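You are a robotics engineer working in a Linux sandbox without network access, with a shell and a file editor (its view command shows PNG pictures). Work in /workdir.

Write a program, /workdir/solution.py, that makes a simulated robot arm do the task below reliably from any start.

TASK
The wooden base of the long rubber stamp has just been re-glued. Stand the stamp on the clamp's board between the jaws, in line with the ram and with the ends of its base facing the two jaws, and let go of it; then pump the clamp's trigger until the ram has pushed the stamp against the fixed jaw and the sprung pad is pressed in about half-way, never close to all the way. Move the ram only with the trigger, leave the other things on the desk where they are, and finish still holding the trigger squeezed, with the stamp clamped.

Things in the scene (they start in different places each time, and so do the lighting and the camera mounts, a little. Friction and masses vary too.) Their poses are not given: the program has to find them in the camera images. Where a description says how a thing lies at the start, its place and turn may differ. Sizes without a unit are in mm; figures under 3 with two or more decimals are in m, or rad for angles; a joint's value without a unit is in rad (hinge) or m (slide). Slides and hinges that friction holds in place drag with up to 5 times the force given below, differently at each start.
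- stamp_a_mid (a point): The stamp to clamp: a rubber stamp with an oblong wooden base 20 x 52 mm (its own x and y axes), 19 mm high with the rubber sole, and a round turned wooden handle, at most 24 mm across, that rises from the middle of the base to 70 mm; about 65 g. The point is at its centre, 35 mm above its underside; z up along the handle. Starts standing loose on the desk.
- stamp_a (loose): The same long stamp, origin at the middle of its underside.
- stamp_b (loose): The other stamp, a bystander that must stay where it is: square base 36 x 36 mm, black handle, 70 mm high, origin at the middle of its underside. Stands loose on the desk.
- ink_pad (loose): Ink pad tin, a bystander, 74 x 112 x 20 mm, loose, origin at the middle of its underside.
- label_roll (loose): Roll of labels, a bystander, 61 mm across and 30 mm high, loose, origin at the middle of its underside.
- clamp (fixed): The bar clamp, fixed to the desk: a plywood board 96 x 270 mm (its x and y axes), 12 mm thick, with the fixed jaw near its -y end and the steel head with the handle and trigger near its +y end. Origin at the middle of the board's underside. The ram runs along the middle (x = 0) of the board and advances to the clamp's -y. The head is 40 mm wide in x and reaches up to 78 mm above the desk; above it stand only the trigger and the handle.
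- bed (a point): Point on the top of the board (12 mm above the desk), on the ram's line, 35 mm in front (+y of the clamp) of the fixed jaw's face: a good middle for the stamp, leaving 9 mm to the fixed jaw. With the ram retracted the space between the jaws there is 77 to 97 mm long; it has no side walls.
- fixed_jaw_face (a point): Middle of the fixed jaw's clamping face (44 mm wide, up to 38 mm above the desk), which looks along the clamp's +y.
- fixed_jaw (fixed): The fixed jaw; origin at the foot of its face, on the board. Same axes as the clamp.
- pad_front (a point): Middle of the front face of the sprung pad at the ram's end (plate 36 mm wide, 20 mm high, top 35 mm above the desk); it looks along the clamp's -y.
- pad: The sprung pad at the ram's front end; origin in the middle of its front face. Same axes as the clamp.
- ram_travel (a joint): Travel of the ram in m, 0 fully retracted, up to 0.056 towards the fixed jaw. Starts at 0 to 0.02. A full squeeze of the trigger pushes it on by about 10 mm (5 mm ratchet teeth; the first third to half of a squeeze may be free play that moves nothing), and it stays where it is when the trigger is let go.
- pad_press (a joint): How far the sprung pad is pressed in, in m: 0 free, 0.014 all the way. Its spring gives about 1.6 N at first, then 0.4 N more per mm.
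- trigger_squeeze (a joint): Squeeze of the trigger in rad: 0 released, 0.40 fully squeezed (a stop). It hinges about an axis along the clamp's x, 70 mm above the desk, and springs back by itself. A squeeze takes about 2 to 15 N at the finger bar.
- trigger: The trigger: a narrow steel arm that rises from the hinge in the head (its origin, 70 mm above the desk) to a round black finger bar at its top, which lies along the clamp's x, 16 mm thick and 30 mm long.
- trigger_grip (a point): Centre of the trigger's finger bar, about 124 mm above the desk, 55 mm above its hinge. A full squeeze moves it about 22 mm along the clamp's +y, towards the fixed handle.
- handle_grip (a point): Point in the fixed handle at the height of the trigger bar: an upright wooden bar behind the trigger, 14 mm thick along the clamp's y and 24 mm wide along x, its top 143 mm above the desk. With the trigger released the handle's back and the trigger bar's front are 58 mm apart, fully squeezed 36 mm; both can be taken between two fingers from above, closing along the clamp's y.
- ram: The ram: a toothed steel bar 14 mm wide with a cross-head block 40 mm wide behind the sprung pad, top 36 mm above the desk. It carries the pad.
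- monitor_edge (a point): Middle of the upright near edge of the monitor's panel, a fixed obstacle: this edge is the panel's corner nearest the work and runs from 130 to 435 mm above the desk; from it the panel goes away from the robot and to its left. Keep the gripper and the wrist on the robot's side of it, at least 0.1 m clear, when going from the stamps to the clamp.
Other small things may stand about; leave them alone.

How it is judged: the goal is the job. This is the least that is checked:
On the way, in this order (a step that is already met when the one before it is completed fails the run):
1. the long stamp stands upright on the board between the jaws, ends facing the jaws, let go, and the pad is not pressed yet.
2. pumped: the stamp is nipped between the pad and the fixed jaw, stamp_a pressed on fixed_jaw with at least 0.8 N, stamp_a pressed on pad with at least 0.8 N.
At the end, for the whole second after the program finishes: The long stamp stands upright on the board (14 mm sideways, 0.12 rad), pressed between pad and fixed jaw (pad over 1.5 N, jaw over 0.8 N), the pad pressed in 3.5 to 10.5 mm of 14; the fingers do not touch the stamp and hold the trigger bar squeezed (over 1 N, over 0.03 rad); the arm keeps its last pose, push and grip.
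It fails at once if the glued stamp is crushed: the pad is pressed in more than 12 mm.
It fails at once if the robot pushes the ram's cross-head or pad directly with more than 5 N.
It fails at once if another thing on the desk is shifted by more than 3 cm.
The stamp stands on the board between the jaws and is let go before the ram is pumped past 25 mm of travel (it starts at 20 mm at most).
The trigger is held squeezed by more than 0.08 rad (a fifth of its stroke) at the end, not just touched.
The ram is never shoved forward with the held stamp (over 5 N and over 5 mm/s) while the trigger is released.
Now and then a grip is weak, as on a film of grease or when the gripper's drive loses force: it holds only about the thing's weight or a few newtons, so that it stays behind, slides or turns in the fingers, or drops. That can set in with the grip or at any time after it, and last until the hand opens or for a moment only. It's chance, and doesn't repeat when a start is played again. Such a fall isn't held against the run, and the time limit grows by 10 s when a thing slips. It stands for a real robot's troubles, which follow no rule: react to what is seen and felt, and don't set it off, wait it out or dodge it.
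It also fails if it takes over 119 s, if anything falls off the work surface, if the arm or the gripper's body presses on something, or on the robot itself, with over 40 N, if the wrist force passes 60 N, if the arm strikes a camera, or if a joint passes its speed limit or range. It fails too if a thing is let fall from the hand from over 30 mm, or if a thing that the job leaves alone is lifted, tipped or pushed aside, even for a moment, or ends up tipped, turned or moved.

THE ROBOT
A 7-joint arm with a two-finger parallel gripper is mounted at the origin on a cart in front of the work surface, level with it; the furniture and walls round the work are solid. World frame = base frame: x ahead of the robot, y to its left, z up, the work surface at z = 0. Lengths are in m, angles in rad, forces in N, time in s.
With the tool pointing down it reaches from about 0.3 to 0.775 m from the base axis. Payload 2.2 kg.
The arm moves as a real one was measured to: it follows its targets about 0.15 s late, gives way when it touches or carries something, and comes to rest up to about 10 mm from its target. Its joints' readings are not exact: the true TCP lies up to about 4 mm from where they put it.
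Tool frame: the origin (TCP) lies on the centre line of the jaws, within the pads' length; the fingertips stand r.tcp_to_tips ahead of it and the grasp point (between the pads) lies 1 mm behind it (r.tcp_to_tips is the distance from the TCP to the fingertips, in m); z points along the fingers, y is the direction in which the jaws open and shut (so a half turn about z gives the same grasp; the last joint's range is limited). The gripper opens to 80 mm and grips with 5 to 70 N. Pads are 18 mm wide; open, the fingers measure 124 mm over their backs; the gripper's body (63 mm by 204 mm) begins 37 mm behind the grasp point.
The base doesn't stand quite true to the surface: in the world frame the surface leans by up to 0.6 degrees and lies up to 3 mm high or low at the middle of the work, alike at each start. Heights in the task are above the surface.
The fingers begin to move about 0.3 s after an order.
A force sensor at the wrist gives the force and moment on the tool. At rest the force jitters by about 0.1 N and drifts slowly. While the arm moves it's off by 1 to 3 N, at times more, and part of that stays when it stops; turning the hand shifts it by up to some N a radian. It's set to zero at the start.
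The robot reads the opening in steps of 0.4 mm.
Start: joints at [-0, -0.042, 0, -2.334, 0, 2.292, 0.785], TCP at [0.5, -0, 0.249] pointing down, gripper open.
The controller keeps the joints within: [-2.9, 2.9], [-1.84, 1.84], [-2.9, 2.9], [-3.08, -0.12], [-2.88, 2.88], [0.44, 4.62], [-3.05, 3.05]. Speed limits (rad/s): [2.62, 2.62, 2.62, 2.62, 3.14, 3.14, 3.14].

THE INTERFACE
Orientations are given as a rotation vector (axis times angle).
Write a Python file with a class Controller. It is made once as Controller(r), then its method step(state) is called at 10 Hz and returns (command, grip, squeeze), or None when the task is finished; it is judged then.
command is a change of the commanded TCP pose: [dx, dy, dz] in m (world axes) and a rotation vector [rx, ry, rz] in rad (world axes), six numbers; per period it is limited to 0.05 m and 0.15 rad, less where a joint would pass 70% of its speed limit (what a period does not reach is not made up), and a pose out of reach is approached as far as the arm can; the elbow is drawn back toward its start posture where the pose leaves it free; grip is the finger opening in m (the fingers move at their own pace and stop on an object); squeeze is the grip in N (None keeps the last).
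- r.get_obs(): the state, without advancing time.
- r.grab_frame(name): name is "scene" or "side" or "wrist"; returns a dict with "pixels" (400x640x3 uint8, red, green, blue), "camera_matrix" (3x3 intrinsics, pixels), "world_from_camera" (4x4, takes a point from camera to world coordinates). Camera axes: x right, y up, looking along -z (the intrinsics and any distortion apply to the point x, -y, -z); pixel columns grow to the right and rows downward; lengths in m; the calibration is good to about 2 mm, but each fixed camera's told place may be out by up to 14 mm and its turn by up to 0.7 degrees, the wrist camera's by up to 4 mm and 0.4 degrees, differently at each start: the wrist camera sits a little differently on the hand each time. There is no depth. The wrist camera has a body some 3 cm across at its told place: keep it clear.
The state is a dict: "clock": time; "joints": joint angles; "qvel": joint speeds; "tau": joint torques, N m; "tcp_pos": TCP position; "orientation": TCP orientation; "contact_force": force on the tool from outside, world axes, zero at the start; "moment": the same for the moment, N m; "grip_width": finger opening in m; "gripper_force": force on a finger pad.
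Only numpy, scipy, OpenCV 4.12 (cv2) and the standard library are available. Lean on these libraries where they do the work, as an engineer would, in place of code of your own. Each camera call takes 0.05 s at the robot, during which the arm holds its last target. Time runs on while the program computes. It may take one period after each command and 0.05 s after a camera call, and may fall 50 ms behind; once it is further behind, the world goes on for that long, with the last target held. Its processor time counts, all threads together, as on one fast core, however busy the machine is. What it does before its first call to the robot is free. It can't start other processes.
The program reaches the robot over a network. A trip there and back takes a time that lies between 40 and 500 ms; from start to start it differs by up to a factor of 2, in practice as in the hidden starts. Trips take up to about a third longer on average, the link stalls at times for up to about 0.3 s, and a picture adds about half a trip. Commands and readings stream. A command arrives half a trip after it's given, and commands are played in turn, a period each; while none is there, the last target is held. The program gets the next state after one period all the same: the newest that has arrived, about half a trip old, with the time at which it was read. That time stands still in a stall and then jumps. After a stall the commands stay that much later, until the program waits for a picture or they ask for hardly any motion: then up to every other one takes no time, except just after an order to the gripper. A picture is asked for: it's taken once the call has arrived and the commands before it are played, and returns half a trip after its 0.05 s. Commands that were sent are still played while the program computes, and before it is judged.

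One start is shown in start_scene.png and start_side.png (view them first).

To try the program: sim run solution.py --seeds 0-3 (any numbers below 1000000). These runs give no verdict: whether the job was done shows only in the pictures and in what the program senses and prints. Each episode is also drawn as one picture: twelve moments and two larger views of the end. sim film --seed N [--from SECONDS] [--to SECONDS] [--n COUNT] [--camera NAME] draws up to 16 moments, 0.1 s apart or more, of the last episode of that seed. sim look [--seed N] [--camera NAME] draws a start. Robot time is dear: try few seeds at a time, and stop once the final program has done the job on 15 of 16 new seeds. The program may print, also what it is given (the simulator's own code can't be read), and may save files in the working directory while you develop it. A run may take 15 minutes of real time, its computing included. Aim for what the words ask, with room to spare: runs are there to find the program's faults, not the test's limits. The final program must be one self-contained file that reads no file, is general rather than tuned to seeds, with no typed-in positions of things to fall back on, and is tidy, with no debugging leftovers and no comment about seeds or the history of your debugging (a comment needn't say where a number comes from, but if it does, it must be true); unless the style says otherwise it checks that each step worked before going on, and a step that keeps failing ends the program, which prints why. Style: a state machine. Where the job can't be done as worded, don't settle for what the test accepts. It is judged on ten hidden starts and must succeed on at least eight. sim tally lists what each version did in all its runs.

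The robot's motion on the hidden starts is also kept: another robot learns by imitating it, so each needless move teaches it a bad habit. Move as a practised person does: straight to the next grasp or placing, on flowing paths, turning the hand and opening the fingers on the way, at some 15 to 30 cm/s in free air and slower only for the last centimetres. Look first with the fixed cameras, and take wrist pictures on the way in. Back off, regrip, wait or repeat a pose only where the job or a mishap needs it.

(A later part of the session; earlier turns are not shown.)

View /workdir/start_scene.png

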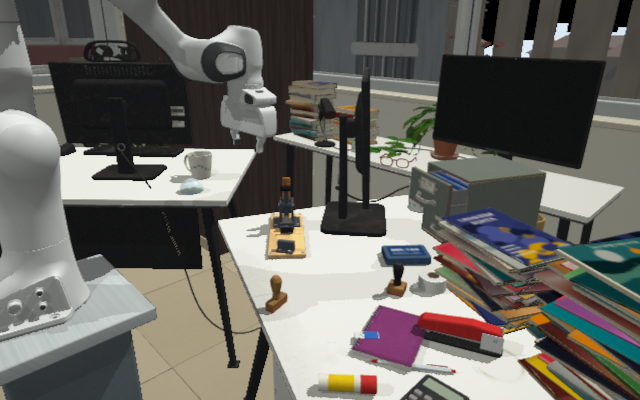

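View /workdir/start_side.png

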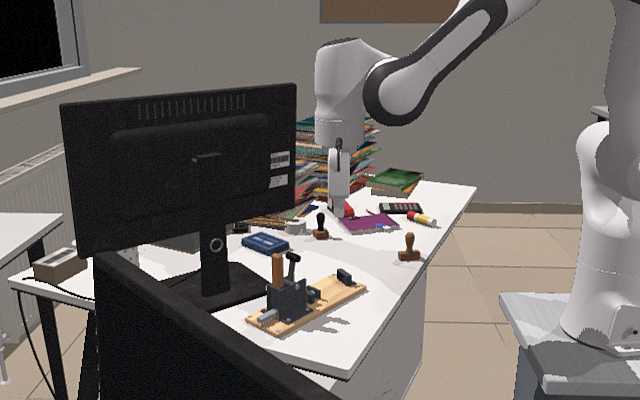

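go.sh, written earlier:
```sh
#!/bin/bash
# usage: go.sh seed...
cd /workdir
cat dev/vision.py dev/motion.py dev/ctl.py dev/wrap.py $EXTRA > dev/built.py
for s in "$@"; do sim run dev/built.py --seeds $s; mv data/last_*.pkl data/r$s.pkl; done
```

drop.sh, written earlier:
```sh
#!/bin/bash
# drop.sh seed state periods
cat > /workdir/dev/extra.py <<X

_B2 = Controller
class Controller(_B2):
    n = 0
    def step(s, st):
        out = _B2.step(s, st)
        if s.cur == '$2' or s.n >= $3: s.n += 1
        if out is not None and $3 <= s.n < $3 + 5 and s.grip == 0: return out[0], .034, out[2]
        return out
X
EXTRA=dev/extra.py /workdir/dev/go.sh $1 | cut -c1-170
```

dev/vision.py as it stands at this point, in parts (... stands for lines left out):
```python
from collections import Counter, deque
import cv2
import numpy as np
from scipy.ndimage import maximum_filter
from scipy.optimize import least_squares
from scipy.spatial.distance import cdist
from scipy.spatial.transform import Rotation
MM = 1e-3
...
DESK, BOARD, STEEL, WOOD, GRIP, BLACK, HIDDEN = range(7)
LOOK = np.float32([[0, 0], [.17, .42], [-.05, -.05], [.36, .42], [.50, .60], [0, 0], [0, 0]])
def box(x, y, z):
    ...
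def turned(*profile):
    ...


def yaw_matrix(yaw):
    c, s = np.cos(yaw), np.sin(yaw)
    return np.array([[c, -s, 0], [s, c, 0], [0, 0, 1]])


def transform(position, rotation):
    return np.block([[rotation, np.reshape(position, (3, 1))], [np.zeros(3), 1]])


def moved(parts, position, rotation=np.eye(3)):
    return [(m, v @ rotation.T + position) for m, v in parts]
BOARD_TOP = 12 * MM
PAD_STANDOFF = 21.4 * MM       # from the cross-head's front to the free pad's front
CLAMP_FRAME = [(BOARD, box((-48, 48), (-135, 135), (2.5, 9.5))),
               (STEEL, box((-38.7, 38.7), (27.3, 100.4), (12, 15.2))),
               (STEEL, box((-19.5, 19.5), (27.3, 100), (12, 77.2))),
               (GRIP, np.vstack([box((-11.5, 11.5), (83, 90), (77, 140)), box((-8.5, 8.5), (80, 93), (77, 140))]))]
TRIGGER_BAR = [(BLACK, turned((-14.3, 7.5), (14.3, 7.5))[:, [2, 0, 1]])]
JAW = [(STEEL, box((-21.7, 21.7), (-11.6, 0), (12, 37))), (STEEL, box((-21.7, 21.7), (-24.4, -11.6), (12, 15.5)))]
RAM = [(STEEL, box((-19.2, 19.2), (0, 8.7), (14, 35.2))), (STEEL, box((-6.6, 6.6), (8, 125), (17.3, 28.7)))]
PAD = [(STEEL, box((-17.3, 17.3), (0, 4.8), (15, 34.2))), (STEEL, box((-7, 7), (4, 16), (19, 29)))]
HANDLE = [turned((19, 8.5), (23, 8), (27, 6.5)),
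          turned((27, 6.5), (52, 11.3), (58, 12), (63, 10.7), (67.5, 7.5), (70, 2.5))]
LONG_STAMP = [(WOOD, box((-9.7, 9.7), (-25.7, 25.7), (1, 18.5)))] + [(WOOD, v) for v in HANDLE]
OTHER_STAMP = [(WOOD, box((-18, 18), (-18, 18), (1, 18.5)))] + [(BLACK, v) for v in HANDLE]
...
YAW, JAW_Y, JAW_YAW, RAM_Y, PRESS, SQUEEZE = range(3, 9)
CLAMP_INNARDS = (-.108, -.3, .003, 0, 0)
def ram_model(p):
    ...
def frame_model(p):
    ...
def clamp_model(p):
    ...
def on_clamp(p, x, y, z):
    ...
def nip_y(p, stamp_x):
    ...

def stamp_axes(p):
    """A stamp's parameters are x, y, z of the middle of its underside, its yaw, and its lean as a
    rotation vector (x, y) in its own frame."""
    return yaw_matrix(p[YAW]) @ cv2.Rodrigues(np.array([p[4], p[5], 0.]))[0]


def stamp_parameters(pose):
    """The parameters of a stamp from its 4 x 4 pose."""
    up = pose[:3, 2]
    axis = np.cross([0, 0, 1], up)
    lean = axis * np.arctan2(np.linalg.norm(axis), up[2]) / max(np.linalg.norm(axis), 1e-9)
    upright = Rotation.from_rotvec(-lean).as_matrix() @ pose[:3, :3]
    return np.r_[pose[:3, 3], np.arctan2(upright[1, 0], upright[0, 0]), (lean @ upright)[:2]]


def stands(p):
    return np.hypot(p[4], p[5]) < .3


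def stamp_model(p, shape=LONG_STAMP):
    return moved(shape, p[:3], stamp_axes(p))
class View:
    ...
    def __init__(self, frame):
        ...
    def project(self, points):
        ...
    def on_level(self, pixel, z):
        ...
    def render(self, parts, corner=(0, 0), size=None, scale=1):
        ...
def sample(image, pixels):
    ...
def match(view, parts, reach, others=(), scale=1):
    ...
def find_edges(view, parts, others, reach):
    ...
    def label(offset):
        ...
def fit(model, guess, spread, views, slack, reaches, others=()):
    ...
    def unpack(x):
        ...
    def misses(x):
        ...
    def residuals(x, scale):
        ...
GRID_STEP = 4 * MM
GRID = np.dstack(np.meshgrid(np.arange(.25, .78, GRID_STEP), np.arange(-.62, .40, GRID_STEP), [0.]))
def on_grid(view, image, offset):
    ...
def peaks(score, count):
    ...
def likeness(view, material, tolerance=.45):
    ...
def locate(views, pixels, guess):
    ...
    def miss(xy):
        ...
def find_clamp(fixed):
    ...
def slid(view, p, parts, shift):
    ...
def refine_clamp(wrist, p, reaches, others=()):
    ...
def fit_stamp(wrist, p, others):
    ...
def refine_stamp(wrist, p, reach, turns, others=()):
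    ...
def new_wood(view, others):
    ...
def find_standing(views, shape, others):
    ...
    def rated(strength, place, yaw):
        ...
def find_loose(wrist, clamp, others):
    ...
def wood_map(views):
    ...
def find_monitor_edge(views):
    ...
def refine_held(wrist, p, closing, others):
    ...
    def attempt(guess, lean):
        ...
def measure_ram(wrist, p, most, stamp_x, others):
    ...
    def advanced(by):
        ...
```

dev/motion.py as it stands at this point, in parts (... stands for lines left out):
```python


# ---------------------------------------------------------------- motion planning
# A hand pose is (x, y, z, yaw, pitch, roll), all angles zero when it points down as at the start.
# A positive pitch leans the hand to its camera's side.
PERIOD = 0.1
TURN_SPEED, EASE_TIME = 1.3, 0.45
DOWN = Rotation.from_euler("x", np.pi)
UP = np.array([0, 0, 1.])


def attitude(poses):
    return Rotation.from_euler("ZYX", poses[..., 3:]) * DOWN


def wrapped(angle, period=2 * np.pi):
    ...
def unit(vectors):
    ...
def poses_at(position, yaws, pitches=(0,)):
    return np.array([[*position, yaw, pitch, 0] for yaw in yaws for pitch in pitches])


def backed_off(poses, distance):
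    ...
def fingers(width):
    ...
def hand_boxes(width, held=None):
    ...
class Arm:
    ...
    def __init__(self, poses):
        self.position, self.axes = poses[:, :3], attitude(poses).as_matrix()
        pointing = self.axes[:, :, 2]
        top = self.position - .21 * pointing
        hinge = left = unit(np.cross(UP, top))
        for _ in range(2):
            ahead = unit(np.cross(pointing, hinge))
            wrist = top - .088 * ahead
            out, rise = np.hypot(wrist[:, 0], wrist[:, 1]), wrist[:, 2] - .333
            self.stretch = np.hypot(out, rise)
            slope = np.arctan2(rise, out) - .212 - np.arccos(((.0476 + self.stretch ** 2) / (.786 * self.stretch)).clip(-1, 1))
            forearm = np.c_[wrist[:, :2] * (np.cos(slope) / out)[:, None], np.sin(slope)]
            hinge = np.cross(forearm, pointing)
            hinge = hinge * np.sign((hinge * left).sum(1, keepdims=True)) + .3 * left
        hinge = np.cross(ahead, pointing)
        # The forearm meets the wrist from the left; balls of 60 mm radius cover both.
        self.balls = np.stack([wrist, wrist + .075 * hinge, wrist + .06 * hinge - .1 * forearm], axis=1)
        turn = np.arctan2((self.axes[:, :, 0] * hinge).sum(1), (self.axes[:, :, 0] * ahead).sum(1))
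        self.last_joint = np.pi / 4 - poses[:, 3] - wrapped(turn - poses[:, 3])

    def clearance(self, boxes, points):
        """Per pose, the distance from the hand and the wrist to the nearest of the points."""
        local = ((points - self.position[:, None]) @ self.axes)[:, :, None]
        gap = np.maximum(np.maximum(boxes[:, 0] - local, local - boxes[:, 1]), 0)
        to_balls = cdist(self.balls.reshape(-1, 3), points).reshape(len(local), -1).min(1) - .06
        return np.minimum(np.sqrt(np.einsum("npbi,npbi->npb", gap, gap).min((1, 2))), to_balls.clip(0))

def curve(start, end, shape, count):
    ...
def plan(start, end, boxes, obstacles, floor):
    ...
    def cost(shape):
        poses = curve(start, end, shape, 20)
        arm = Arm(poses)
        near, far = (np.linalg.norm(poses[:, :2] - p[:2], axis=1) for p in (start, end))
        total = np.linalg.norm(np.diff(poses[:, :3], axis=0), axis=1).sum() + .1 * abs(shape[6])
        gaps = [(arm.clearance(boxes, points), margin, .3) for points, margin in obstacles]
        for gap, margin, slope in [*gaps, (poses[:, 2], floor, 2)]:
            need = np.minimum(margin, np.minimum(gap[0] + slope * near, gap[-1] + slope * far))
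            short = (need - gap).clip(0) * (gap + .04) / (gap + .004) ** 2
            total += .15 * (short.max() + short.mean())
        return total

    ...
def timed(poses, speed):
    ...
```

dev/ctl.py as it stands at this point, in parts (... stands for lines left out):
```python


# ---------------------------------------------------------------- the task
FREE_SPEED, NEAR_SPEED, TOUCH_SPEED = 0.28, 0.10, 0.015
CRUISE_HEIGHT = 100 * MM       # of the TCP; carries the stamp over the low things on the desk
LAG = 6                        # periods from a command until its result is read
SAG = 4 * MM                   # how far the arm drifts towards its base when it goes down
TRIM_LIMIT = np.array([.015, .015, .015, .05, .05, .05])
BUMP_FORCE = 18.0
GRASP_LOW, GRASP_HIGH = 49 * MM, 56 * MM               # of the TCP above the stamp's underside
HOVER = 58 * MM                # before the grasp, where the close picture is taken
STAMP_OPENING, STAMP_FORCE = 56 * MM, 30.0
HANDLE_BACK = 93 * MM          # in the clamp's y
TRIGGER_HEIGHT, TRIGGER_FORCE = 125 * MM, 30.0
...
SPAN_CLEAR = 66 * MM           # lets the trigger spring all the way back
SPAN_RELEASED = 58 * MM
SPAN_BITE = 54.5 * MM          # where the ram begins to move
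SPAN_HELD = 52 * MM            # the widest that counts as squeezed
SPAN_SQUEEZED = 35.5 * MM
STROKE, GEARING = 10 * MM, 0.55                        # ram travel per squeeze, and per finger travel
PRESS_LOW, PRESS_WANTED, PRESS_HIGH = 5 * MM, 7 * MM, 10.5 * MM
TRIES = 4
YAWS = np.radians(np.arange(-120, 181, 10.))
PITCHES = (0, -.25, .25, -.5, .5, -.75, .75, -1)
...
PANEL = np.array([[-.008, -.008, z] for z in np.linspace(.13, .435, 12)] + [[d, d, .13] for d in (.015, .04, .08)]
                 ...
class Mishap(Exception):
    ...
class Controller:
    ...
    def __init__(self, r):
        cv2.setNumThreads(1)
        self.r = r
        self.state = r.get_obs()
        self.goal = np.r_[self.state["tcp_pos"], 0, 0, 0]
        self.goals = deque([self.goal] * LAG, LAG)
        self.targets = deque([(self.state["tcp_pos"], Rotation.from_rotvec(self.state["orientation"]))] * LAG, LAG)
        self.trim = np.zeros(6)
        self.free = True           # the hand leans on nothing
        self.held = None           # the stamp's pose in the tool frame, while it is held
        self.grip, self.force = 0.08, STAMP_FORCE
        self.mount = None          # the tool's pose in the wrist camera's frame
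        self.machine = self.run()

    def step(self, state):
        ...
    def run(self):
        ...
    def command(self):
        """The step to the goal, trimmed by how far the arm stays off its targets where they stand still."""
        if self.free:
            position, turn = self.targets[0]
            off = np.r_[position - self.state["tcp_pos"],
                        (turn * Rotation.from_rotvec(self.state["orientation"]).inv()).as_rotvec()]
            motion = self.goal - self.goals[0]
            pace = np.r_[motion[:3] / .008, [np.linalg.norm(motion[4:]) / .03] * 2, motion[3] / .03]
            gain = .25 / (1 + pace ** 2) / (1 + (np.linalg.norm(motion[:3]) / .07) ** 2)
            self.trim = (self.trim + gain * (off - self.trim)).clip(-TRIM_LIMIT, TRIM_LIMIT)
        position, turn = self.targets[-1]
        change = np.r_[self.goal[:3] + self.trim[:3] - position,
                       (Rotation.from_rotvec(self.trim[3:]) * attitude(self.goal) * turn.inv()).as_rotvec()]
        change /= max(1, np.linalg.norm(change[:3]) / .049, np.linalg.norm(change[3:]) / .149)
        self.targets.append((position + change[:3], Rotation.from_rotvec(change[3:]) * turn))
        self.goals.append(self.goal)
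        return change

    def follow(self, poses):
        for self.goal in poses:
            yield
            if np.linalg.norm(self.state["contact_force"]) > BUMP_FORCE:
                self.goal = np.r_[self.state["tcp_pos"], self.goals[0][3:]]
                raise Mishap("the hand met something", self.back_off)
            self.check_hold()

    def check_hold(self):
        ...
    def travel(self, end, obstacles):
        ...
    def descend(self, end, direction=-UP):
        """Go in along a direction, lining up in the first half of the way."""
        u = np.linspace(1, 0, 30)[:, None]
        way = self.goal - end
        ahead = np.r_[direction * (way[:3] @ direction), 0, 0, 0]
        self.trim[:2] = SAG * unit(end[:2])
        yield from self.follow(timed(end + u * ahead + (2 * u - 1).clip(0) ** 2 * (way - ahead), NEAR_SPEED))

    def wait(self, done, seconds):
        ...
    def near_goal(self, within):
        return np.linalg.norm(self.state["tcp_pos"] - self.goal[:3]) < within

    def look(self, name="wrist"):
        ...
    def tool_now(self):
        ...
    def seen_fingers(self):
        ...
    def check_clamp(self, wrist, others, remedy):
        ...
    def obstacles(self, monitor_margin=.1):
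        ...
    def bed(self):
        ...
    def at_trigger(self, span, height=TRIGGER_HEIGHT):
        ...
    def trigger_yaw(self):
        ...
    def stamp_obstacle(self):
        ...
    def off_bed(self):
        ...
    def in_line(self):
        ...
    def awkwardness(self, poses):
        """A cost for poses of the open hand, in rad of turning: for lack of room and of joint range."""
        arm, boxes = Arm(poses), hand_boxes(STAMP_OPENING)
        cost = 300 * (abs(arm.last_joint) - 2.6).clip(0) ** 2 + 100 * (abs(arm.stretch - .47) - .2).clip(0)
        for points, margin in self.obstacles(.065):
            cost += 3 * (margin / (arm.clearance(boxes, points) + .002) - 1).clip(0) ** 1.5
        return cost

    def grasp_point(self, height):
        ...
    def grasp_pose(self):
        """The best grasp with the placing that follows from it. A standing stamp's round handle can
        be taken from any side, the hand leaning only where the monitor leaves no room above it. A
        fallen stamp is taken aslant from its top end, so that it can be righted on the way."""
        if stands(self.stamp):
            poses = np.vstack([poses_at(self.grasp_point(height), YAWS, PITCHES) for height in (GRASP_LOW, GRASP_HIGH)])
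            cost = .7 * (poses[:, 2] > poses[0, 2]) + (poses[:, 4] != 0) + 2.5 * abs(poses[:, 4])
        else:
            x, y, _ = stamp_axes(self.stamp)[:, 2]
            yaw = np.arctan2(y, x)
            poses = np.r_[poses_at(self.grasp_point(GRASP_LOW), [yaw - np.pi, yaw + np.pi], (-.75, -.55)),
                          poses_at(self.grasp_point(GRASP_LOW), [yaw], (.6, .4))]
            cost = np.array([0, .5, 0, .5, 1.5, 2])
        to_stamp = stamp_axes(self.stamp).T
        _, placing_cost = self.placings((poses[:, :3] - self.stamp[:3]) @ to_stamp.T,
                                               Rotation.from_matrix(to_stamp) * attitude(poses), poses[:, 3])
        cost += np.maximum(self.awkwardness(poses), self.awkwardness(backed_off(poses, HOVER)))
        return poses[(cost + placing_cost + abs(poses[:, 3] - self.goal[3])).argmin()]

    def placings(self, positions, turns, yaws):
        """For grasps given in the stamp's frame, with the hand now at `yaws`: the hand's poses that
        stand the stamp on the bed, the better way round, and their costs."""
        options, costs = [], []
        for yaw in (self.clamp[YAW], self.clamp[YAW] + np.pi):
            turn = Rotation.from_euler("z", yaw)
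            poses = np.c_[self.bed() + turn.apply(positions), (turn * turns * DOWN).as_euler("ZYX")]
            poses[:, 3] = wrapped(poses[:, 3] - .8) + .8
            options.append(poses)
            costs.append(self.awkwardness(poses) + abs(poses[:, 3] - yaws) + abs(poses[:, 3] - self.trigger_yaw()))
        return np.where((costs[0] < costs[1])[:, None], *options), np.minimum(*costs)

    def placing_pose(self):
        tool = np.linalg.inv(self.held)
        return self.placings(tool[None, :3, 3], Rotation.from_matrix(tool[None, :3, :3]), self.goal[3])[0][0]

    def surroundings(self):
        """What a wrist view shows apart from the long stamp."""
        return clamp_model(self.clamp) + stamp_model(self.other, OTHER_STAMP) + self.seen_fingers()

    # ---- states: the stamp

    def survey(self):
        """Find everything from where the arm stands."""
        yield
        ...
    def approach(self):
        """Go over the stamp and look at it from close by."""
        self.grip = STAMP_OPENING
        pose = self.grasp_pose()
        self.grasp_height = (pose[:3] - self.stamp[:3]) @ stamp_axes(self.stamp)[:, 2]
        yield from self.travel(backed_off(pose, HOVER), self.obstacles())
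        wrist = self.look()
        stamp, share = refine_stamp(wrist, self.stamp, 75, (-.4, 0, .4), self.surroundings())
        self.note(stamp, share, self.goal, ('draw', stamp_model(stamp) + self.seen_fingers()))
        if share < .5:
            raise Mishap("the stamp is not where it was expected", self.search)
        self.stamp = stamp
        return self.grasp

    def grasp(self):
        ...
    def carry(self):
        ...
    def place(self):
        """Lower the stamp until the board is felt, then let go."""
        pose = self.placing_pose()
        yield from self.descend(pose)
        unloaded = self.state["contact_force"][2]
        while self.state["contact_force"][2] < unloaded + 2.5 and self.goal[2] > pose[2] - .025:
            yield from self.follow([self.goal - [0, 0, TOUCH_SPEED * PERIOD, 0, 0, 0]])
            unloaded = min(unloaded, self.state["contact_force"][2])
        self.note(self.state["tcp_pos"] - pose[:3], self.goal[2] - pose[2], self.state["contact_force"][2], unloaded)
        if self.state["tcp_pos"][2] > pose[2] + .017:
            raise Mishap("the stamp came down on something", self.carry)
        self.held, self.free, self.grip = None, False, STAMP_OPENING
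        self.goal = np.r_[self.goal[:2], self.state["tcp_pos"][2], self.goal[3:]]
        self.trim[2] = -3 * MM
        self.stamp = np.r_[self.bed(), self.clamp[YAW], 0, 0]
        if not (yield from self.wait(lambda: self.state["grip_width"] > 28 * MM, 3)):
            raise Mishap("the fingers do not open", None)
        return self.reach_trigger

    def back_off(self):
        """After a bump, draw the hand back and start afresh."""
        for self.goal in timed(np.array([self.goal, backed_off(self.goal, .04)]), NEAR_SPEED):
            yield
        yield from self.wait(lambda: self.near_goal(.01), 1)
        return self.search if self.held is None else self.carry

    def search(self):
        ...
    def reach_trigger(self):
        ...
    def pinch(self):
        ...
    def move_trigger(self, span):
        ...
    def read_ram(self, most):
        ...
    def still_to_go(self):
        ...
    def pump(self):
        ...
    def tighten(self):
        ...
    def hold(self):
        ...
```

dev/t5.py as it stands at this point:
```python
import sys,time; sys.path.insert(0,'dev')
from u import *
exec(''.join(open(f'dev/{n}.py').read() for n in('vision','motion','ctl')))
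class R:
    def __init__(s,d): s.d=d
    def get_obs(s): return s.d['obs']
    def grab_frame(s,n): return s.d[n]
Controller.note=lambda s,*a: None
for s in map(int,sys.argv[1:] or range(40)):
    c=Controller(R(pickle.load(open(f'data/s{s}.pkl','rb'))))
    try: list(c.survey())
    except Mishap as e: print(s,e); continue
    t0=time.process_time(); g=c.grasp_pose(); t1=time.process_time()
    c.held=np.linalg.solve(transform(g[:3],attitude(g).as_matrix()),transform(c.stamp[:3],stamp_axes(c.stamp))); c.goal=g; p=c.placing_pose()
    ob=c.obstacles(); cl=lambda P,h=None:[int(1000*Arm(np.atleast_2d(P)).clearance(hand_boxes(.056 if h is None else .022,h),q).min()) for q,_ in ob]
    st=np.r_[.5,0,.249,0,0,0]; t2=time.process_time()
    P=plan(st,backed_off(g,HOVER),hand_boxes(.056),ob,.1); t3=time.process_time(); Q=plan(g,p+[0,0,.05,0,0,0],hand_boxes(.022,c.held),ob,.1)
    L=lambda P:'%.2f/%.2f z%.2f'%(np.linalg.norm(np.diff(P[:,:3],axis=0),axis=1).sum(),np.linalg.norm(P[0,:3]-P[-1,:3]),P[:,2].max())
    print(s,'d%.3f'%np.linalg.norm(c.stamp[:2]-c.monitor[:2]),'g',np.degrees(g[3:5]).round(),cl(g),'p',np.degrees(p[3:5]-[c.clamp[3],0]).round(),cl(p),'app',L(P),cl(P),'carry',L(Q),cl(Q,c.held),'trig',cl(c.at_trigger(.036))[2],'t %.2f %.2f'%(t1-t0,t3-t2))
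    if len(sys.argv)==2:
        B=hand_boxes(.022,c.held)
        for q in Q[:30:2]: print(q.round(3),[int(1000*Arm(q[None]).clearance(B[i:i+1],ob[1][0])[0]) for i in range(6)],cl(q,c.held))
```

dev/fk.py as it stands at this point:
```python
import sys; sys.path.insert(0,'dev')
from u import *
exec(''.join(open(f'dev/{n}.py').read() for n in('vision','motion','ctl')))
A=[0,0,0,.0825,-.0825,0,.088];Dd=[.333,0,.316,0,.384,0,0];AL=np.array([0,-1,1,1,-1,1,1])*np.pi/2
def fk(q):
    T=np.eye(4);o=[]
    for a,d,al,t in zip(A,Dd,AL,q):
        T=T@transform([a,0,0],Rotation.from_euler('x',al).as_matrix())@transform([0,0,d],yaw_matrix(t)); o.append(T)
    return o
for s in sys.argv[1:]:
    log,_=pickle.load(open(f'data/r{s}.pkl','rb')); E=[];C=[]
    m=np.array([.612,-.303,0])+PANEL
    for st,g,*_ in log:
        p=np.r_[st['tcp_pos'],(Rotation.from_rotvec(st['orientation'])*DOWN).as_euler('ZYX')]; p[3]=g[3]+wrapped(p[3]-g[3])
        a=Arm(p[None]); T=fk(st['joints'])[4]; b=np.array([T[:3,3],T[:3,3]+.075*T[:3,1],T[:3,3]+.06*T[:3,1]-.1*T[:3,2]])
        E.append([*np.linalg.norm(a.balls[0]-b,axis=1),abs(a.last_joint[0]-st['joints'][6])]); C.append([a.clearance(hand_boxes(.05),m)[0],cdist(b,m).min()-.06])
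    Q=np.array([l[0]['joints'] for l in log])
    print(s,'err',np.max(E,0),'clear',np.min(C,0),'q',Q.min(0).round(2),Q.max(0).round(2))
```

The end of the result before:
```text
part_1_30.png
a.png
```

```bash
cd /workdir; python3 - <<'E'
def rep(s,a,b):
    assert s.count(a)==1,(a,s.count(a)); return s.replace(a,b)
s=open('dev/vision.py').read()
a=s.index('def stamp_parameters'); b=s.index('def stands')
s=s[:a]+'''def stamp_parameters(pose):
    yaw, *lean = yaw_and_lean(Rotation.from_matrix(pose[None, :3, :3]))[0]
    return np.r_[pose[:3, 3], yaw, lean @ yaw_matrix(yaw)[:2, :2]]


'''+s[b:]
s=rep(s,"def transform(",'''def yaw_and_lean(turns):
    """Rotations split into a yaw followed by a lean, the x and y of a rotation vector."""
    up = turns.apply(UP)
    lean = np.cross(UP, up) / np.sinc(np.arccos(up[:, 2:].clip(-.99, 1)) / np.pi)
    return np.c_[(Rotation.from_rotvec(-lean) * turns).as_rotvec()[:, 2], lean[:, :2]]


def transform(''')
s=rep(s,"MM = 1e-3\n","MM = 1e-3\nUP = np.array([0, 0, 1.])\n")
open('dev/vision.py','w').write(s)

s=open('dev/motion.py').read()
s=rep(s,"UP = np.array([0, 0, 1.])\n","")
s=rep(s,'''# A hand pose is (x, y, z, yaw, pitch, roll), all angles zero when it points down as at the start.
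# A positive pitch leans the hand to its camera's side.
''','''# A hand pose is x, y, z, yaw and lean; the angles are zero when the hand points down as at the start.
''')
s=rep(s,'''Rotation.from_euler("ZYX", poses[..., 3:]) * DOWN''','''Rotation.from_rotvec(poses[..., [4, 5, 3]] * [1, 1, 0]) * Rotation.from_rotvec(poses[..., 3:4] * UP) * DOWN''')
s=rep(s,'''    return np.array([[*position, yaw, pitch, 0] for''','''    """Hand poses at one place; a positive pitch leans the hand to its camera's side."""
    return np.array([[*position, yaw, -pitch * np.sin(yaw), pitch * np.cos(yaw)] for''')
s=rep(s,'''            hinge = np.cross(forearm, pointing)
            hinge = hinge * np.sign((hinge * left).sum(1, keepdims=True)) + .3 * left
''','''            bend = np.cross(forearm, pointing)
            hinge = bend + .2 * left
''')
s=rep(s,'''        self.last_joint = np.pi / 4 - poses[:, 3] - wrapped(turn - poses[:, 3])
''','''        self.last_joint = np.pi / 4 - poses[:, 3] - wrapped(turn - poses[:, 3])
        self.bend = np.linalg.norm(bend, axis=1)
        self.twist = np.arccos(((bend * left).sum(1) / self.bend).clip(-1, 1))

    def strain(self):
        """A cost for nearing the last joint's or the reach's limits, or a straight or flipped wrist."""
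        return (300 * (abs(self.last_joint) - 2.6).clip(0) ** 2 + 100 * (abs(self.stretch - .47) - .2).clip(0)
                + 30 * (.3 - self.bend).clip(0) + 10 * (self.twist - 1.3).clip(0))
''')
s=rep(s,"+ .1 * abs(shape[6])","+ .1 * abs(shape[6]) + .02 * arm.strain().max()")
open('dev/motion.py','w').write(s)

s=open('dev/ctl.py').read()
s=rep(s,"cost = 300 * (abs(arm.last_joint) - 2.6).clip(0) ** 2 + 100 * (abs(arm.stretch - .47) - .2).clip(0)","cost = arm.strain()")
s=rep(s,"cost = .7 * (poses[:, 2] > poses[0, 2]) + (poses[:, 4] != 0) + 2.5 * abs(poses[:, 4])","lean = np.hypot(poses[:, 4], poses[:, 5])\n            cost = .7 * (poses[:, 2] > poses[0, 2]) + (lean > 0) + 2.5 * lean")
s=rep(s,'''        _, placing_cost = self.placings((poses[:, :3] - self.stamp[:3]) @ to_stamp.T,
                                               Rotation.from_matrix(to_stamp) * attitude(poses), poses[:, 3])
        cost += np.maximum(self.awkwardness(poses), self.awkwardness(backed_off(poses, HOVER)))
        return poses[(cost + placing_cost + abs(poses[:, 3] - self.goal[3])).argmin()]
''','''        cost += np.maximum(self.awkwardness(poses), self.awkwardness(backed_off(poses, HOVER)))
        cost += abs(poses[:, 3] - self.goal[3])
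        best = np.argsort(cost)[:80]
        poses, cost = poses[best], cost[best]
        _, placing_cost = self.placings((poses[:, :3] - self.stamp[:3]) @ to_stamp.T,
                                        Rotation.from_matrix(to_stamp) * attitude(poses), poses[:, 3])
        return poses[(cost + placing_cost.min(0)).argmin()]
''')
a=s.index('    def placings'); b=s.index('    def surroundings')
s=s[:a]+'''    def placings(self, positions, turns, yaws):
        """For grasps given in the stamp's frame, with the hand now at `yaws`: the hand's poses that
        stand the stamp on the bed, and their costs. Standing it in line, either way round, is
        cheapest; standing it askew, to take it afresh, is for when the arm cannot do that."""
        options, costs = [], []
        for eighths in range(8):
            turn = Rotation.from_euler("z", self.clamp[YAW] + eighths * np.pi / 4)
            poses = np.c_[self.bed() + turn.apply(positions), yaw_and_lean(turn * turns * DOWN)]
            poses[:, 3] = wrapped(poses[:, 3] - .8) + .8
            options.append(poses)
            costs.append(self.awkwardness(poses) + abs(poses[:, 3] - yaws) + abs(poses[:, 3] - self.trigger_yaw())
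                         + REGRASP_COST * (eighths % 4 > 0))
        return np.array(options), np.array(costs)

    def placing_pose(self):
        tool = np.linalg.inv(self.held)
        poses, costs = self.placings(tool[None, :3, 3], Rotation.from_matrix(tool[None, :3, :3]), self.goal[3])
        return poses[costs.argmin(), 0]

'''+s[b:]
s=rep(s,"TRIES = 4\n","REGRASP_COST = 9.0\nTRIES = 4\n")
s=rep(s,"np.array([.015, .015, .015, .05, .05, .05])","np.array([.04, .04, .04, .3, .3, .3])")
s=rep(s,'''        self.stamp = np.r_[self.bed(), self.clamp[YAW], 0, 0]
''','')
s=rep(s,'''        self.held, self.free, self.grip = None, False, STAMP_OPENING
''','''        self.stamp = stamp_parameters(transform(pose[:3], attitude(pose).as_matrix()) @ self.held) * [1, 1, 1, 1, 0, 0]
        self.held, self.free, self.grip = None, False, STAMP_OPENING
''')
s=rep(s,'''do not open", None)
        return self.reach_trigger''','''do not open", None)
        return self.reach_trigger if self.in_line() else self.approach''')
s=rep(s,"backed_off(pose, HOVER), self.obstacles())","backed_off(pose, HOVER), [*self.obstacles(), self.stamp_obstacle()])")
s=rep(s,'''        self.trim[:2] = SAG * unit(end[:2])
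''','''        if (yield from self.wait(lambda: self.near_goal(.02), 2)) and abs(self.trim[:2]).max() < 2 * SAG:
            self.trim[:2] = SAG * unit(end[:2])
''')
s=rep(s,'''        return np.linalg.norm(self.state["tcp_pos"] - self.goal[:3]) < within''','''        turn = (attitude(self.goal) * Rotation.from_rotvec(self.state["orientation"]).inv()).magnitude()
        return np.hypot(np.linalg.norm(self.state["tcp_pos"] - self.goal[:3]), .1 * turn) < within''')
s=rep(s,"self.goals = deque([self.goal] * LAG, LAG)","self.goals = deque([self.goal] * 2 * LAG, 2 * LAG)")
s=rep(s,"self.goal - self.goals[0]\n","self.goal - self.goals[-LAG]\n")
s=rep(s,'''np.r_[self.state["tcp_pos"], self.goals[0][3:]]''','''self.goals[-LAG]''')
s=rep(s,'''draw the hand back and start afresh."""
        for self.goal in timed(np.array([self.goal, backed_off(self.goal, .04)]), NEAR_SPEED):''','''go back the way the hand came and start afresh."""
        for self.goal in timed(np.array(self.goals)[LAG::-1], NEAR_SPEED):''')
open('dev/ctl.py','w').write(s)
s=open('dev/t5.py').read()
s=rep(s,"np.degrees(g[3:5]).round()","np.degrees([g[3],g[5]*np.cos(g[3])-g[4]*np.sin(g[3])]).round(),np.round([Arm(np.array([g,p])).bend,Arm(np.array([g,p])).twist],1).ravel()")
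s=rep(s,"np.degrees(p[3:5]-[c.clamp[3],0]).round()","np.degrees([p[3]-c.clamp[3],wrapped(p[3]-g[3]+c.stamp[3]-c.clamp[3],np.pi)]).round()")
s=rep(s,"len(sys.argv)==2","0")
open('dev/t5.py','w').write(s)
s=open('dev/fk.py').read()
s=rep(s,"(Rotation.from_rotvec(st['orientation'])*DOWN).as_euler('ZYX')","yaw_and_lean(Rotation.from_rotvec([st['orientation']])*DOWN)[0]")
s=rep(s,"abs(a.last_joint[0]-st['joints'][6])","abs(a.last_joint[0]-st['joints'][6]),a.twist[0],-a.bend[0]")
open('dev/fk.py','w').write(s)
E
OPENBLAS_NUM_THREADS=1 python3 dev/t5.py; python3 dev/fk.py 12 14 0 25 30
```

```text
0 d0.112 g [0. 0.] [0.6 0.4 0.  0. ] [47, 28, 33, 60] p [105. -90.] [24, 30, 81, 21] app 0.51/0.42 z0.25 [58, 42, 33, 107] carry 0.32/0.17 z0.18 [47, 23, 33, 29] trig 78 t 0.06 0.09
1 d0.110 g [-10.   0.] [0.6 0.4 0.  0. ] [230, 23, 31, 124] p [140.   0.] [24, 324, 155, 15] app 0.48/0.40 z0.25 [98, 72, 31, 141] carry 0.42/0.28 z0.15 [30, 23, 31, 20] trig 206 t 0.06 0.11
2 d0.165 g [0. 0.] [0.5 0.3 0.  0. ] [135, 23, 57, 58] p [135.   0.] [31, 203, 113, 14] app 0.40/0.39 z0.25 [62, 44, 57, 84] carry 0.24/0.19 z0.11 [36, 23, 57, 17] trig 150 t 0.06 0.09
3 d0.158 g [40.  0.] [0.5 0.4 0.  0. ] [209, 27, 61, 118] p [130.   0.] [36, 182, 112, 15] app 0.44/0.41 z0.25 [110, 49, 61, 117] carry 0.40/0.25 z0.18 [43, 26, 61, 23] trig 174 t 0.11 0.13
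4 d0.152 g [-10.   0.] [0.4 0.4 0.  0. ] [138, 35, 58, 51] p [140.   0.] [25, 233, 100, 14] app 0.30/0.30 z0.25 [103, 82, 58, 82] carry 0.23/0.17 z0.13 [30, 35, 58, 15] trig 139 t 0.12 0.17
5 d0.154 g [-10.   0.] [0.6 0.4 0.  0. ] [194, 91, 39, 125] p [140.   0.] [25, 341, 102, 14] app 0.50/0.45 z0.25 [103, 118, 39, 111] carry 0.39/0.27 z0.15 [30, 91, 39, 20] trig 148 t 0.06 0.09
6 d0.220 g [50.  0.] [0.5 0.4 0.  0. ] [150, 48, 110, 79] p [110.   0.] [31, 82, 75, 19] app 0.48/0.47 z0.25 [72, 67, 99, 87] carry 0.27/0.20 z0.14 [54, 36, 75, 16] trig 123 t 0.06 0.09
7 d0.266 g [0. 0.] [0.3 0.4 0.  0. ] [123, 130, 162, 31] p [135.   0.] [31, 152, 90, 14] app 0.40/0.40 z0.25 [61, 157, 138, 67] carry 0.16/0.14 z0.11 [37, 117, 90, 21] trig 133 t 0.11 0.15
8 d0.237 g [0. 0.] [0.4 0.3 0.  0. ] [208, 58, 125, 97] p [135.   0.] [32, 236, 138, 14] app 0.44/0.44 z0.25 [56, 101, 100, 92] carry 0.29/0.25 z0.13 [38, 58, 99, 18] trig 199 t 0.06 0.08
9 d0.153 g [0. 0.] [0.6 0.4 0.  0. ] [124, 31, 55, 64] p [45.  0.] [23, 35, 118, 15] app 0.49/0.43 z0.25 [46, 35, 55, 76] carry 0.29/0.19 z0.16 [37, 24, 55, 24] trig 157 t 0.12 0.19
10 d0.151 g [0. 0.] [0.5 0.3 0.  0. ] [64, 23, 44, 56] p [135.   0.] [31, 127, 95, 14] app 0.39/0.37 z0.25 [34, 42, 44, 77] carry 0.16/0.14 z0.11 [36, 23, 44, 24] trig 133 t 0.13 0.15
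11 d0.181 g [40.  0.] [0.4 0.4 0.  0. ] [203, 25, 106, 102] p [220.   0.] [25, 189, 104, 14] app 0.39/0.38 z0.25 [128, 50, 100, 122] carry 0.31/0.23 z0.14 [31, 25, 99, 19] trig 126 t 0.06 0.08
12 d0.111 g [ 10. -43.] [0.5 0.8 1.3 0.9] [189, 24, 48, 118] p [115.   0.] [69, 86, 74, 19] app 0.49/0.45 z0.25 [101, 30, 74, 113] carry 0.33/0.27 z0.15 [59, 24, 45, 16] trig 140 t 0.06 0.09
13 d0.116 g [90.  0.] [0.6 0.4 0.  0. ] [113, 18, 36, 95] p [90.  0.] [14, 106, 77, 27] app 0.45/0.41 z0.25 [63, 39, 36, 86] carry 0.28/0.20 z0.15 [46, 18, 36, 24] trig 132 t 0.12 0.19
14 d0.052 g [ 60. -57.] [1.  0.9 1.  1.1] [218, 17, 45, 115] p [90.  0.] [85, 27, 102, 16] app 0.52/0.43 z0.25 [84, 38, 91, 140] carry 0.38/0.24 z0.15 [63, 17, 45, 20] trig 200 t 0.06 0.09
15 d0.111 g [50.  0.] [0.5 0.4 0.  0. ] [170, 28, 42, 98] p [110.   0.] [31, 189, 102, 19] app 0.42/0.38 z0.25 [112, 47, 42, 107] carry 0.42/0.23 z0.19 [54, 27, 42, 24] trig 148 t 0.06 0.09
16 d0.088 g [ 30. -43.] [0.7 0.9 1.1 0.6] [68, 17, 36, 62] p [120.   0.] [64, 25, 73, 22] app 0.49/0.44 z0.25 [41, 30, 74, 67] carry 0.25/0.18 z0.16 [57, 17, 36, 16] trig 90 t 0.06 0.09
17 d0.112 g [40.  0.] [0.5 0.4 0.  0. ] [114, 75, 37, 46] p [40.  0.] [26, 90, 104, 15] app 0.36/0.35 z0.25 [62, 97, 37, 69] carry 0.21/0.15 z0.13 [31, 75, 37, 19] trig 149 t 0.06 0.08
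18 d0.224 g [40.  0.] [0.3 0.4 0.  0. ] [179, 92, 134, 80] p [220.   0.] [25, 170, 118, 14] app 0.35/0.35 z0.25 [100, 118, 108, 100] carry 0.23/0.19 z0.13 [30, 92, 100, 18] trig 138 t 0.06 0.08
19 d0.115 g [80.  0.] [0.6 0.4 0.  0. ] [145, 30, 35, 108] p [215.   0.] [17, 165, 139, 14] app 0.42/0.39 z0.25 [78, 55, 35, 101] carry 0.36/0.22 z0.17 [24, 15, 35, 20] trig 140 t 0.06 0.09
20 d0.291 g [30.  0.] [0.4 0.4 0.  0. ] [271, 102, 191, 165] p [135.   0.] [31, 303, 110, 14] app 0.46/0.46 z0.25 [96, 127, 122, 123] carry 0.34/0.30 z0.13 [37, 102, 101, 22] trig 171 t 0.06 0.08
21 d0.149 g [40.  0.] [0.6 0.4 0.  0. ] [78, 29, 42, 66] p [40.  0.] [25, 37, 103, 15] app 0.49/0.45 z0.25 [40, 46, 42, 74] carry 0.23/0.18 z0.14 [30, 29, 42, 24] trig 90 t 0.06 0.08
22 d0.195 g [-10.   0.] [0.7 0.4 0.  0. ] [286, 81, 41, 196] p [140.   0.] [25, 164, 114, 14] app 0.58/0.50 z0.25 [117, 40, 41, 139] carry 0.50/0.35 z0.15 [29, 32, 41, 20] trig 165 t 0.06 0.08
23 d0.105 g [150.   0.] [0.5 0.4 0.  0. ] [140, 34, 48, 63] p [135.   0.] [31, 264, 110, 14] app 0.32/0.32 z0.25 [106, 80, 48, 99] carry 0.22/0.19 z0.12 [36, 34, 48, 18] trig 153 t 0.06 0.08
24 d0.091 g [ 50. -29.] [0.7 0.6 0.7 0.8] [110, 23, 38, 52] p [95.  0.] [65, 71, 102, 27] app 0.47/0.40 z0.25 [50, 38, 62, 66] carry 0.21/0.18 z0.13 [63, 23, 37, 18] trig 150 t 0.06 0.09
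25 d0.187 g [0. 0.] [0.5 0.4 0.  0. ] [243, 23, 77, 139] p [135.   0.] [31, 176, 117, 14] app 0.46/0.44 z0.25 [111, 35, 77, 125] carry 0.44/0.29 z0.17 [37, 22, 77, 23] trig 169 t 0.06 0.08
26 d0.127 g [ 60. -29.] [0.8 0.6 0.6 0.9] [165, 61, 61, 67] p [75.  0.] [58, 63, 66, 22] app 0.52/0.46 z0.25 [78, 47, 89, 79] carry 0.23/0.18 z0.13 [61, 57, 61, 16] trig 107 t 0.05 0.09
27 d0.228 g [120.   0.] [0.5 0.3 0.  0. ] [209, 37, 114, 154] p [120.   0.] [47, 215, 104, 16] app 0.48/0.46 z0.25 [97, 68, 98, 122] carry 0.32/0.26 z0.14 [56, 37, 100, 16] trig 165 t 0.06 0.08
28 d0.021 g [ 60. -57.] [1.  0.9 1.  1.1] [193, 23, 18, 119] p [120. -45.] [64, 65, 49, 23] app 0.47/0.41 z0.25 [117, 19, 62, 124] carry 0.39/0.21 z0.17 [63, 20, 18, 16] trig 126 t 0.06 0.10
29 d0.225 g [50.  0.] [0.4 0.3 0.  0. ] [195, 56, 140, 98] p [110.   0.] [32, 219, 121, 18] app 0.41/0.41 z0.25 [89, 93, 105, 108] carry 0.27/0.22 z0.12 [54, 56, 100, 17] trig 184 t 0.06 0.08
30 d0.183 g [60.  0.] [0.4 0.4 0.  0. ] [139, 33, 85, 70] p [135.  -0.] [30, 124, 63, 14] app 0.38/0.37 z0.25 [84, 58, 85, 88] carry 0.24/0.14 z0.14 [36, 19, 65, 24] trig 117 t 0.06 0.08
31 d0.110 g [ 10. -43.] [0.5 1.  1.3 0.5] [40, 88, 52, 20] p [130.   0.] [58, 19, 48, 13] app 0.48/0.45 z0.25 [51, 86, 78, 61] carry 0.40/0.15 z0.11 [29, 47, 44, 12] trig 50 t 0.06 0.09
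32 d0.226 g [-30.   0.] [0.4 0.4 0.  0. ] [261, 113, 125, 136] p [135.   0.] [31, 329, 123, 14] app 0.42/0.41 z0.25 [119, 146, 100, 128] carry 0.34/0.29 z0.14 [37, 113, 102, 19] trig 173 t 0.06 0.09
33 d0.104 g [30.  0.] [0.5 0.3 0.  0. ] [142, 30, 38, 70] p [135.   0.] [31, 250, 132, 14] app 0.37/0.35 z0.25 [85, 64, 38, 93] carry 0.27/0.20 z0.14 [37, 30, 38, 19] trig 181 t 0.06 0.09
34 d0.165 g [-20. -14.] [0.4 0.5 0.2 0.4] [158, 30, 45, 141] p [115.   0.] [51, 129, 71, 16] app 0.55/0.48 z0.25 [79, 38, 52, 111] carry 0.40/0.27 z0.15 [65, 19, 45, 18] trig 161 t 0.06 0.09
35 d0.239 g [110.   0.] [0.5 0.3 0.  0. ] [285, 36, 121, 217] p [110.  -0.] [31, 198, 131, 19] app 0.49/0.47 z0.25 [90, 47, 101, 133] carry 0.42/0.33 z0.14 [54, 30, 98, 19] trig 216 t 0.12 0.16
36 d0.204 g [50.  0.] [0.4 0.3 0.  0. ] [135, 104, 107, 67] p [110.   0.] [31, 215, 96, 19] app 0.37/0.36 z0.25 [66, 128, 100, 77] carry 0.21/0.15 z0.14 [51, 104, 96, 19] trig 165 t 0.06 0.09
37 d0.151 g [50.  0.] [0.5 0.4 0.  0. ] [216, 47, 73, 125] p [110.   0.] [32, 243, 103, 18] app 0.42/0.40 z0.25 [104, 70, 73, 117] carry 0.39/0.25 z0.15 [54, 29, 73, 20] trig 186 t 0.07 0.11
38 d0.294 g [100.   0.] [0.4 0.3 0.  0. ] [124, 135, 180, 32] p [115.   0.] [39, 151, 110, 17] app 0.45/0.45 z0.25 [38, 154, 113, 68] carry 0.18/0.13 z0.13 [55, 135, 110, 15] trig 144 t 0.06 0.08
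39 d0.172 g [-10.   0.] [0.5 0.3 0.  0. ] [210, 27, 61, 109] p [140.   0.] [25, 250, 158, 14] app 0.40/0.39 z0.25 [93, 47, 61, 115] carry 0.30/0.26 z0.13 [30, 27, 61, 22] trig 203 t 0.06 0.08
12 err [ 0.012   0.0158  0.0197  0.1363  1.3128 -0.277 ] clear [0.0356 0.056 ] q [-0.95 -0.09 -0.32 -2.62 -0.11  2.21 -1.7 ] [-0.    0.83  0.4  -1.68  1.47  2.85  0.79]
14 err [ 0.0119  0.0157  0.026   0.1352  0.9936 -0.4561] clear [0.0464 0.0976] q [-1.23 -0.14 -0.53 -2.61 -0.11  1.74 -2.02] [-0.    1.04  0.45 -1.3   1.09  2.68  0.79]
0 err [ 0.0111  0.0145  0.0168  0.1251  0.881  -0.0891] clear [0.0255 0.0369] q [-0.96 -0.07 -0.23 -2.59 -0.1   2.29 -1.82] [-0.    0.72  0.39 -1.76  0.46  3.09  0.79]
25 err [ 0.176   0.2313  0.217   4.2585  3.1278 -0.0231] clear [0.081  0.0417] q [-1.16 -0.05 -0.93 -2.67 -2.61  2.29 -1.09] [ 0.41  1.12  1.03 -1.22  1.02  4.35  1.98]
30 err [ 0.0673  0.0884  0.0795  6.3194  2.8315 -0.1012] clear [0.0717 0.1452] q [-1.44 -0.04 -0.7  -2.79 -2.24  2.14 -2.35] [ 0.34  0.53  0.98 -2.2   2.87  3.06  0.79]
```

```bash
cd /workdir; ls . dev; cat dev/go.sh dev/drop.sh dev/wrap.py; wc -l dev/vision.py dev/motion.py dev/ctl.py; cat dev/motion.py
```

```bash
cd /workdir; cat dev/ctl.py
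```

```bash
cd /workdir; cat dev/vision.py; cat dev/t5.py
```

```text
.:
data
dev
pics
start_scene.png
start_side.png

dev:
built.py
calib.py
cap.py
ctl.py
drop.sh
explore.py
extra.py
fk.py
go.sh
lg.py
mont.py
motion.py
rect.py
show.py
t1.py
t2.py
t3.py
t4.py
t5.py
tri.py
turn.py
u.py
vision.py
wrap.py
#!/bin/bash
# usage: go.sh seed...
cd /workdir
cat dev/vision.py dev/motion.py dev/ctl.py dev/wrap.py $EXTRA > dev/built.py
for s in "$@"; do sim run dev/built.py --seeds $s; mv data/last_*.pkl data/r$s.pkl; done
#!/bin/bash
# drop.sh seed state periods
cat > /workdir/dev/extra.py <<X

_B2 = Controller
class Controller(_B2):
    n = 0
    def step(s, st):
        out = _B2.step(s, st)
        if s.cur == '$2' or s.n >= $3: s.n += 1
        if out is not None and $3 <= s.n < $3 + 5 and s.grip == 0: return out[0], .034, out[2]
        return out
X
EXTRA=dev/extra.py /workdir/dev/go.sh $1 | cut -c1-170

import pickle as _pk, time as _tm, builtins as _b
np.set_printoptions(precision=4, suppress=True, linewidth=200)
_Base = Controller
class _R:
    def __init__(s, r, c): s.r, s.c = r, c
    def __getattr__(s, k): return getattr(s.r, k)
    def grab_frame(s, n):
        f = s.r.grab_frame(n); s.c.frames.append(dict(name=n, f=f, st=s.r.get_obs(), draw=[])); return f
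class Controller(_Base):
    def __init__(s, r):
        s.frames, s.log, s.cur = [], [], ''
        _Base.__init__(s, _R(r, s))
    def note(s, *a):
        if a and isinstance(a[-1], tuple) and a[-1][0] == 'draw':
            s.frames[-1]['draw'] += a[-1][1]; a = a[:-1]
        if len(a) == 1 and isinstance(a[0], str): s.cur = a[0]
        print('%.1f' % s.state['clock'], *[np.round(x, 4) if not isinstance(x, str) else x for x in a])
    def step(s, st):
        try:
            out = _Base.step(s, st)
        except Exception:
            import traceback; traceback.print_exc(); print(traceback.format_exc()); out = None
        s.log.append((st, s.goal.copy(), s.trim.copy(), s.grip, s.cur))
        if out is None: _pk.dump((s.log, s.frames), open('/workdir/data/last_%d.pkl' % _tm.time_ns(), 'wb'))
        return out
  471 dev/vision.py
  137 dev/motion.py
  467 dev/ctl.py
 1075 total


# ---------------------------------------------------------------- motion planning
# A hand pose is x, y, z, yaw and lean; the angles are zero when the hand points down as at the start.
PERIOD = 0.1
TURN_SPEED, EASE_TIME = 1.3, 0.45
DOWN = Rotation.from_euler("x", np.pi)


def attitude(poses):
    return Rotation.from_rotvec(poses[..., [4, 5, 3]] * [1, 1, 0]) * Rotation.from_rotvec(poses[..., 3:4] * UP) * DOWN


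def wrapped(angle, period=2 * np.pi):
    return (angle + period / 2) % period - period / 2


def unit(vectors):
    return vectors / np.linalg.norm(vectors, axis=-1, keepdims=True)


def poses_at(position, yaws, pitches=(0,)):
    """Hand poses at one place; a positive pitch leans the hand to its camera's side."""
    return np.array([[*position, yaw, -pitch * np.sin(yaw), pitch * np.cos(yaw)] for yaw in yaws for pitch in pitches])


def backed_off(poses, distance):
    """The poses drawn back along the fingers."""
    return np.concatenate([poses[..., :3] - attitude(poses).apply([0, 0, distance]), poses[..., 3:]], axis=-1)


def fingers(width):
    """The fingers' outline in the tool frame."""
    w = width / 2 / MM
    finger = np.vstack([box((-10, 10), (w - 1, w + 11), (9,)), box((-13, 13), (w - 1, w + 25), (-40,))])
    return [(HIDDEN, finger), (HIDDEN, finger * [1, -1, 1])]


def hand_boxes(width, held=None):
    """Lower and upper corners of the boxes round fingers, body, camera, wrist and held stamp."""
    w = width / 2 / MM
    boxes = MM * np.array([[(-11, w, -38), (11, w + 22, 8)], [(-11, -w - 22, -38), (11, -w, 8)],
                           [(-32, -102, -150), (32, 102, -38)], [(30, -42, -102), (92, -6, -65)],
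                           [(-48, -48, -270), (48, 48, -104)]])
    if held is None:
        return boxes
    thirds = [box((-10, 10), (y - 9, y + 9), (0, 19)) @ held[:3, :3].T + held[:3, 3] for y in (-17, 0, 17)]
    return np.r_[boxes, [[third.min(0), third.max(0)] for third in thirds]]


class Arm:
    """Roughly where the arm is for some hand poses, with the elbow up."""

    def __init__(self, poses):
        self.position, self.axes = poses[:, :3], attitude(poses).as_matrix()
        pointing = self.axes[:, :, 2]
        top = self.position - .21 * pointing
        hinge = left = unit(np.cross(UP, top))
        for _ in range(2):
            ahead = unit(np.cross(pointing, hinge))
            wrist = top - .088 * ahead
            out, rise = np.hypot(wrist[:, 0], wrist[:, 1]), wrist[:, 2] - .333
            self.stretch = np.hypot(out, rise)
            slope = np.arctan2(rise, out) - .212 - np.arccos(((.0476 + self.stretch ** 2) / (.786 * self.stretch)).clip(-1, 1))
            forearm = np.c_[wrist[:, :2] * (np.cos(slope) / out)[:, None], np.sin(slope)]
            bend = np.cross(forearm, pointing)
            hinge = bend + .2 * left
        hinge = np.cross(ahead, pointing)
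        # The forearm meets the wrist from the left; balls of 60 mm radius cover both.
        self.balls = np.stack([wrist, wrist + .075 * hinge, wrist + .06 * hinge - .1 * forearm], axis=1)
        turn = np.arctan2((self.axes[:, :, 0] * hinge).sum(1), (self.axes[:, :, 0] * ahead).sum(1))
        self.last_joint = np.pi / 4 - poses[:, 3] - wrapped(turn - poses[:, 3])
        self.bend = np.linalg.norm(bend, axis=1)
        self.twist = np.arccos(((bend * left).sum(1) / self.bend).clip(-1, 1))

    def strain(self):
        """A cost for nearing the last joint's or the reach's limits, or a straight or flipped wrist."""
        return (300 * (abs(self.last_joint) - 2.6).clip(0) ** 2 + 100 * (abs(self.stretch - .47) - .2).clip(0)
                + 30 * (.3 - self.bend).clip(0) + 10 * (self.twist - 1.3).clip(0))

    def clearance(self, boxes, points):
        """Per pose, the distance from the hand and the wrist to the nearest of the points."""
        local = ((points - self.position[:, None]) @ self.axes)[:, :, None]
        gap = np.maximum(np.maximum(boxes[:, 0] - local, local - boxes[:, 1]), 0)
        to_balls = cdist(self.balls.reshape(-1, 3), points).reshape(len(local), -1).min(1) - .06
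        return np.minimum(np.sqrt(np.einsum("npbi,npbi->npb", gap, gap).min((1, 2))), to_balls.clip(0))


def curve(start, end, shape, count):
    """Poses along a Bezier curve. `shape` holds its inner points' offsets from its ends, then how
    late the hand turns."""
    u = np.linspace(0, 1, count)[:, None]
    points = start[:3], start[:3] + shape[:3], end[:3] + shape[3:6], end[:3]
    positions = sum(k * u ** i * (1 - u) ** (3 - i) * point for i, (k, point) in enumerate(zip((1, 3, 3, 1), points)))
    t = u / (u + (1 - u) * np.exp(6 * shape[6]))
    return np.c_[positions, start[3:] + (end[3:] - start[3:]) * t * t * (3 - 2 * t)]


def plan(start, end, boxes, obstacles, floor):
    """The shortest curve that keeps each obstacle's margin, or opens up to it from ends that do not.

    `obstacles` lists (points, margin); `floor` is the least height of the TCP on the way."""
    def cost(shape):
        poses = curve(start, end, shape, 20)
        arm = Arm(poses)
        near, far = (np.linalg.norm(poses[:, :2] - p[:2], axis=1) for p in (start, end))
        total = np.linalg.norm(np.diff(poses[:, :3], axis=0), axis=1).sum() + .1 * abs(shape[6]) + .02 * arm.strain().max()
        gaps = [(arm.clearance(boxes, points), margin, .3) for points, margin in obstacles]
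        for gap, margin, slope in [*gaps, (poses[:, 2], floor, 2)]:
            need = np.minimum(margin, np.minimum(gap[0] + slope * near, gap[-1] + slope * far))
            short = (need - gap).clip(0) * (gap + .04) / (gap + .004) ** 2
            total += .15 * (short.max() + short.mean())
        return total

    inward = unit(-(start[:3] + end[:3]) * [1, 1, 0])
    moves = [np.r_[a * way, b * way, 0] for way in (UP, inward) for a, b in ((1, 1), (1, 0), (0, 1))]
    moves += [np.r_[np.zeros(6), 2], np.r_[np.cross(UP, inward), np.zeros(4)], np.r_[0, 0, 0, np.cross(UP, inward), 0]]
    shape = min((np.r_[bow * inward, bow * inward, 0] for bow in (0, .06, .12, .2)), key=cost)
    best = cost(shape)
    for step in (.06, .03, .015):
        for move in moves:
            for sign in (1, -1):
                while abs(trial := shape + sign * step * move).max() < .25 and (value := cost(trial)) < best - 2e-3:
                    shape, best = trial, value
    return curve(start, end, shape, 60)


def timed(poses, speed):
    """One pose per period along a path, easing in and out; `speed` is the peak, in m/s."""
    steps = np.diff(poses, axis=0)
    turns = np.hypot(steps[:, 3], 2 * np.linalg.norm(steps[:, 4:], axis=1))
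    length = np.r_[0, np.cumsum(np.hypot(np.linalg.norm(steps[:, :3], axis=1), turns * speed / TURN_SPEED) + 1e-9)]
    count = max(3, int(np.ceil((length[-1] / speed + EASE_TIME) / PERIOD)))
    t = (np.arange(count) + .5) * PERIOD
    pace = np.sin(np.pi / 2 * (np.minimum(t, t[::-1]) / EASE_TIME).clip(0, 1)) ** 2
    along = np.cumsum(pace) / pace.sum() * length[-1]
    return np.array([np.interp(along, length, column) for column in poses.T]).T
```

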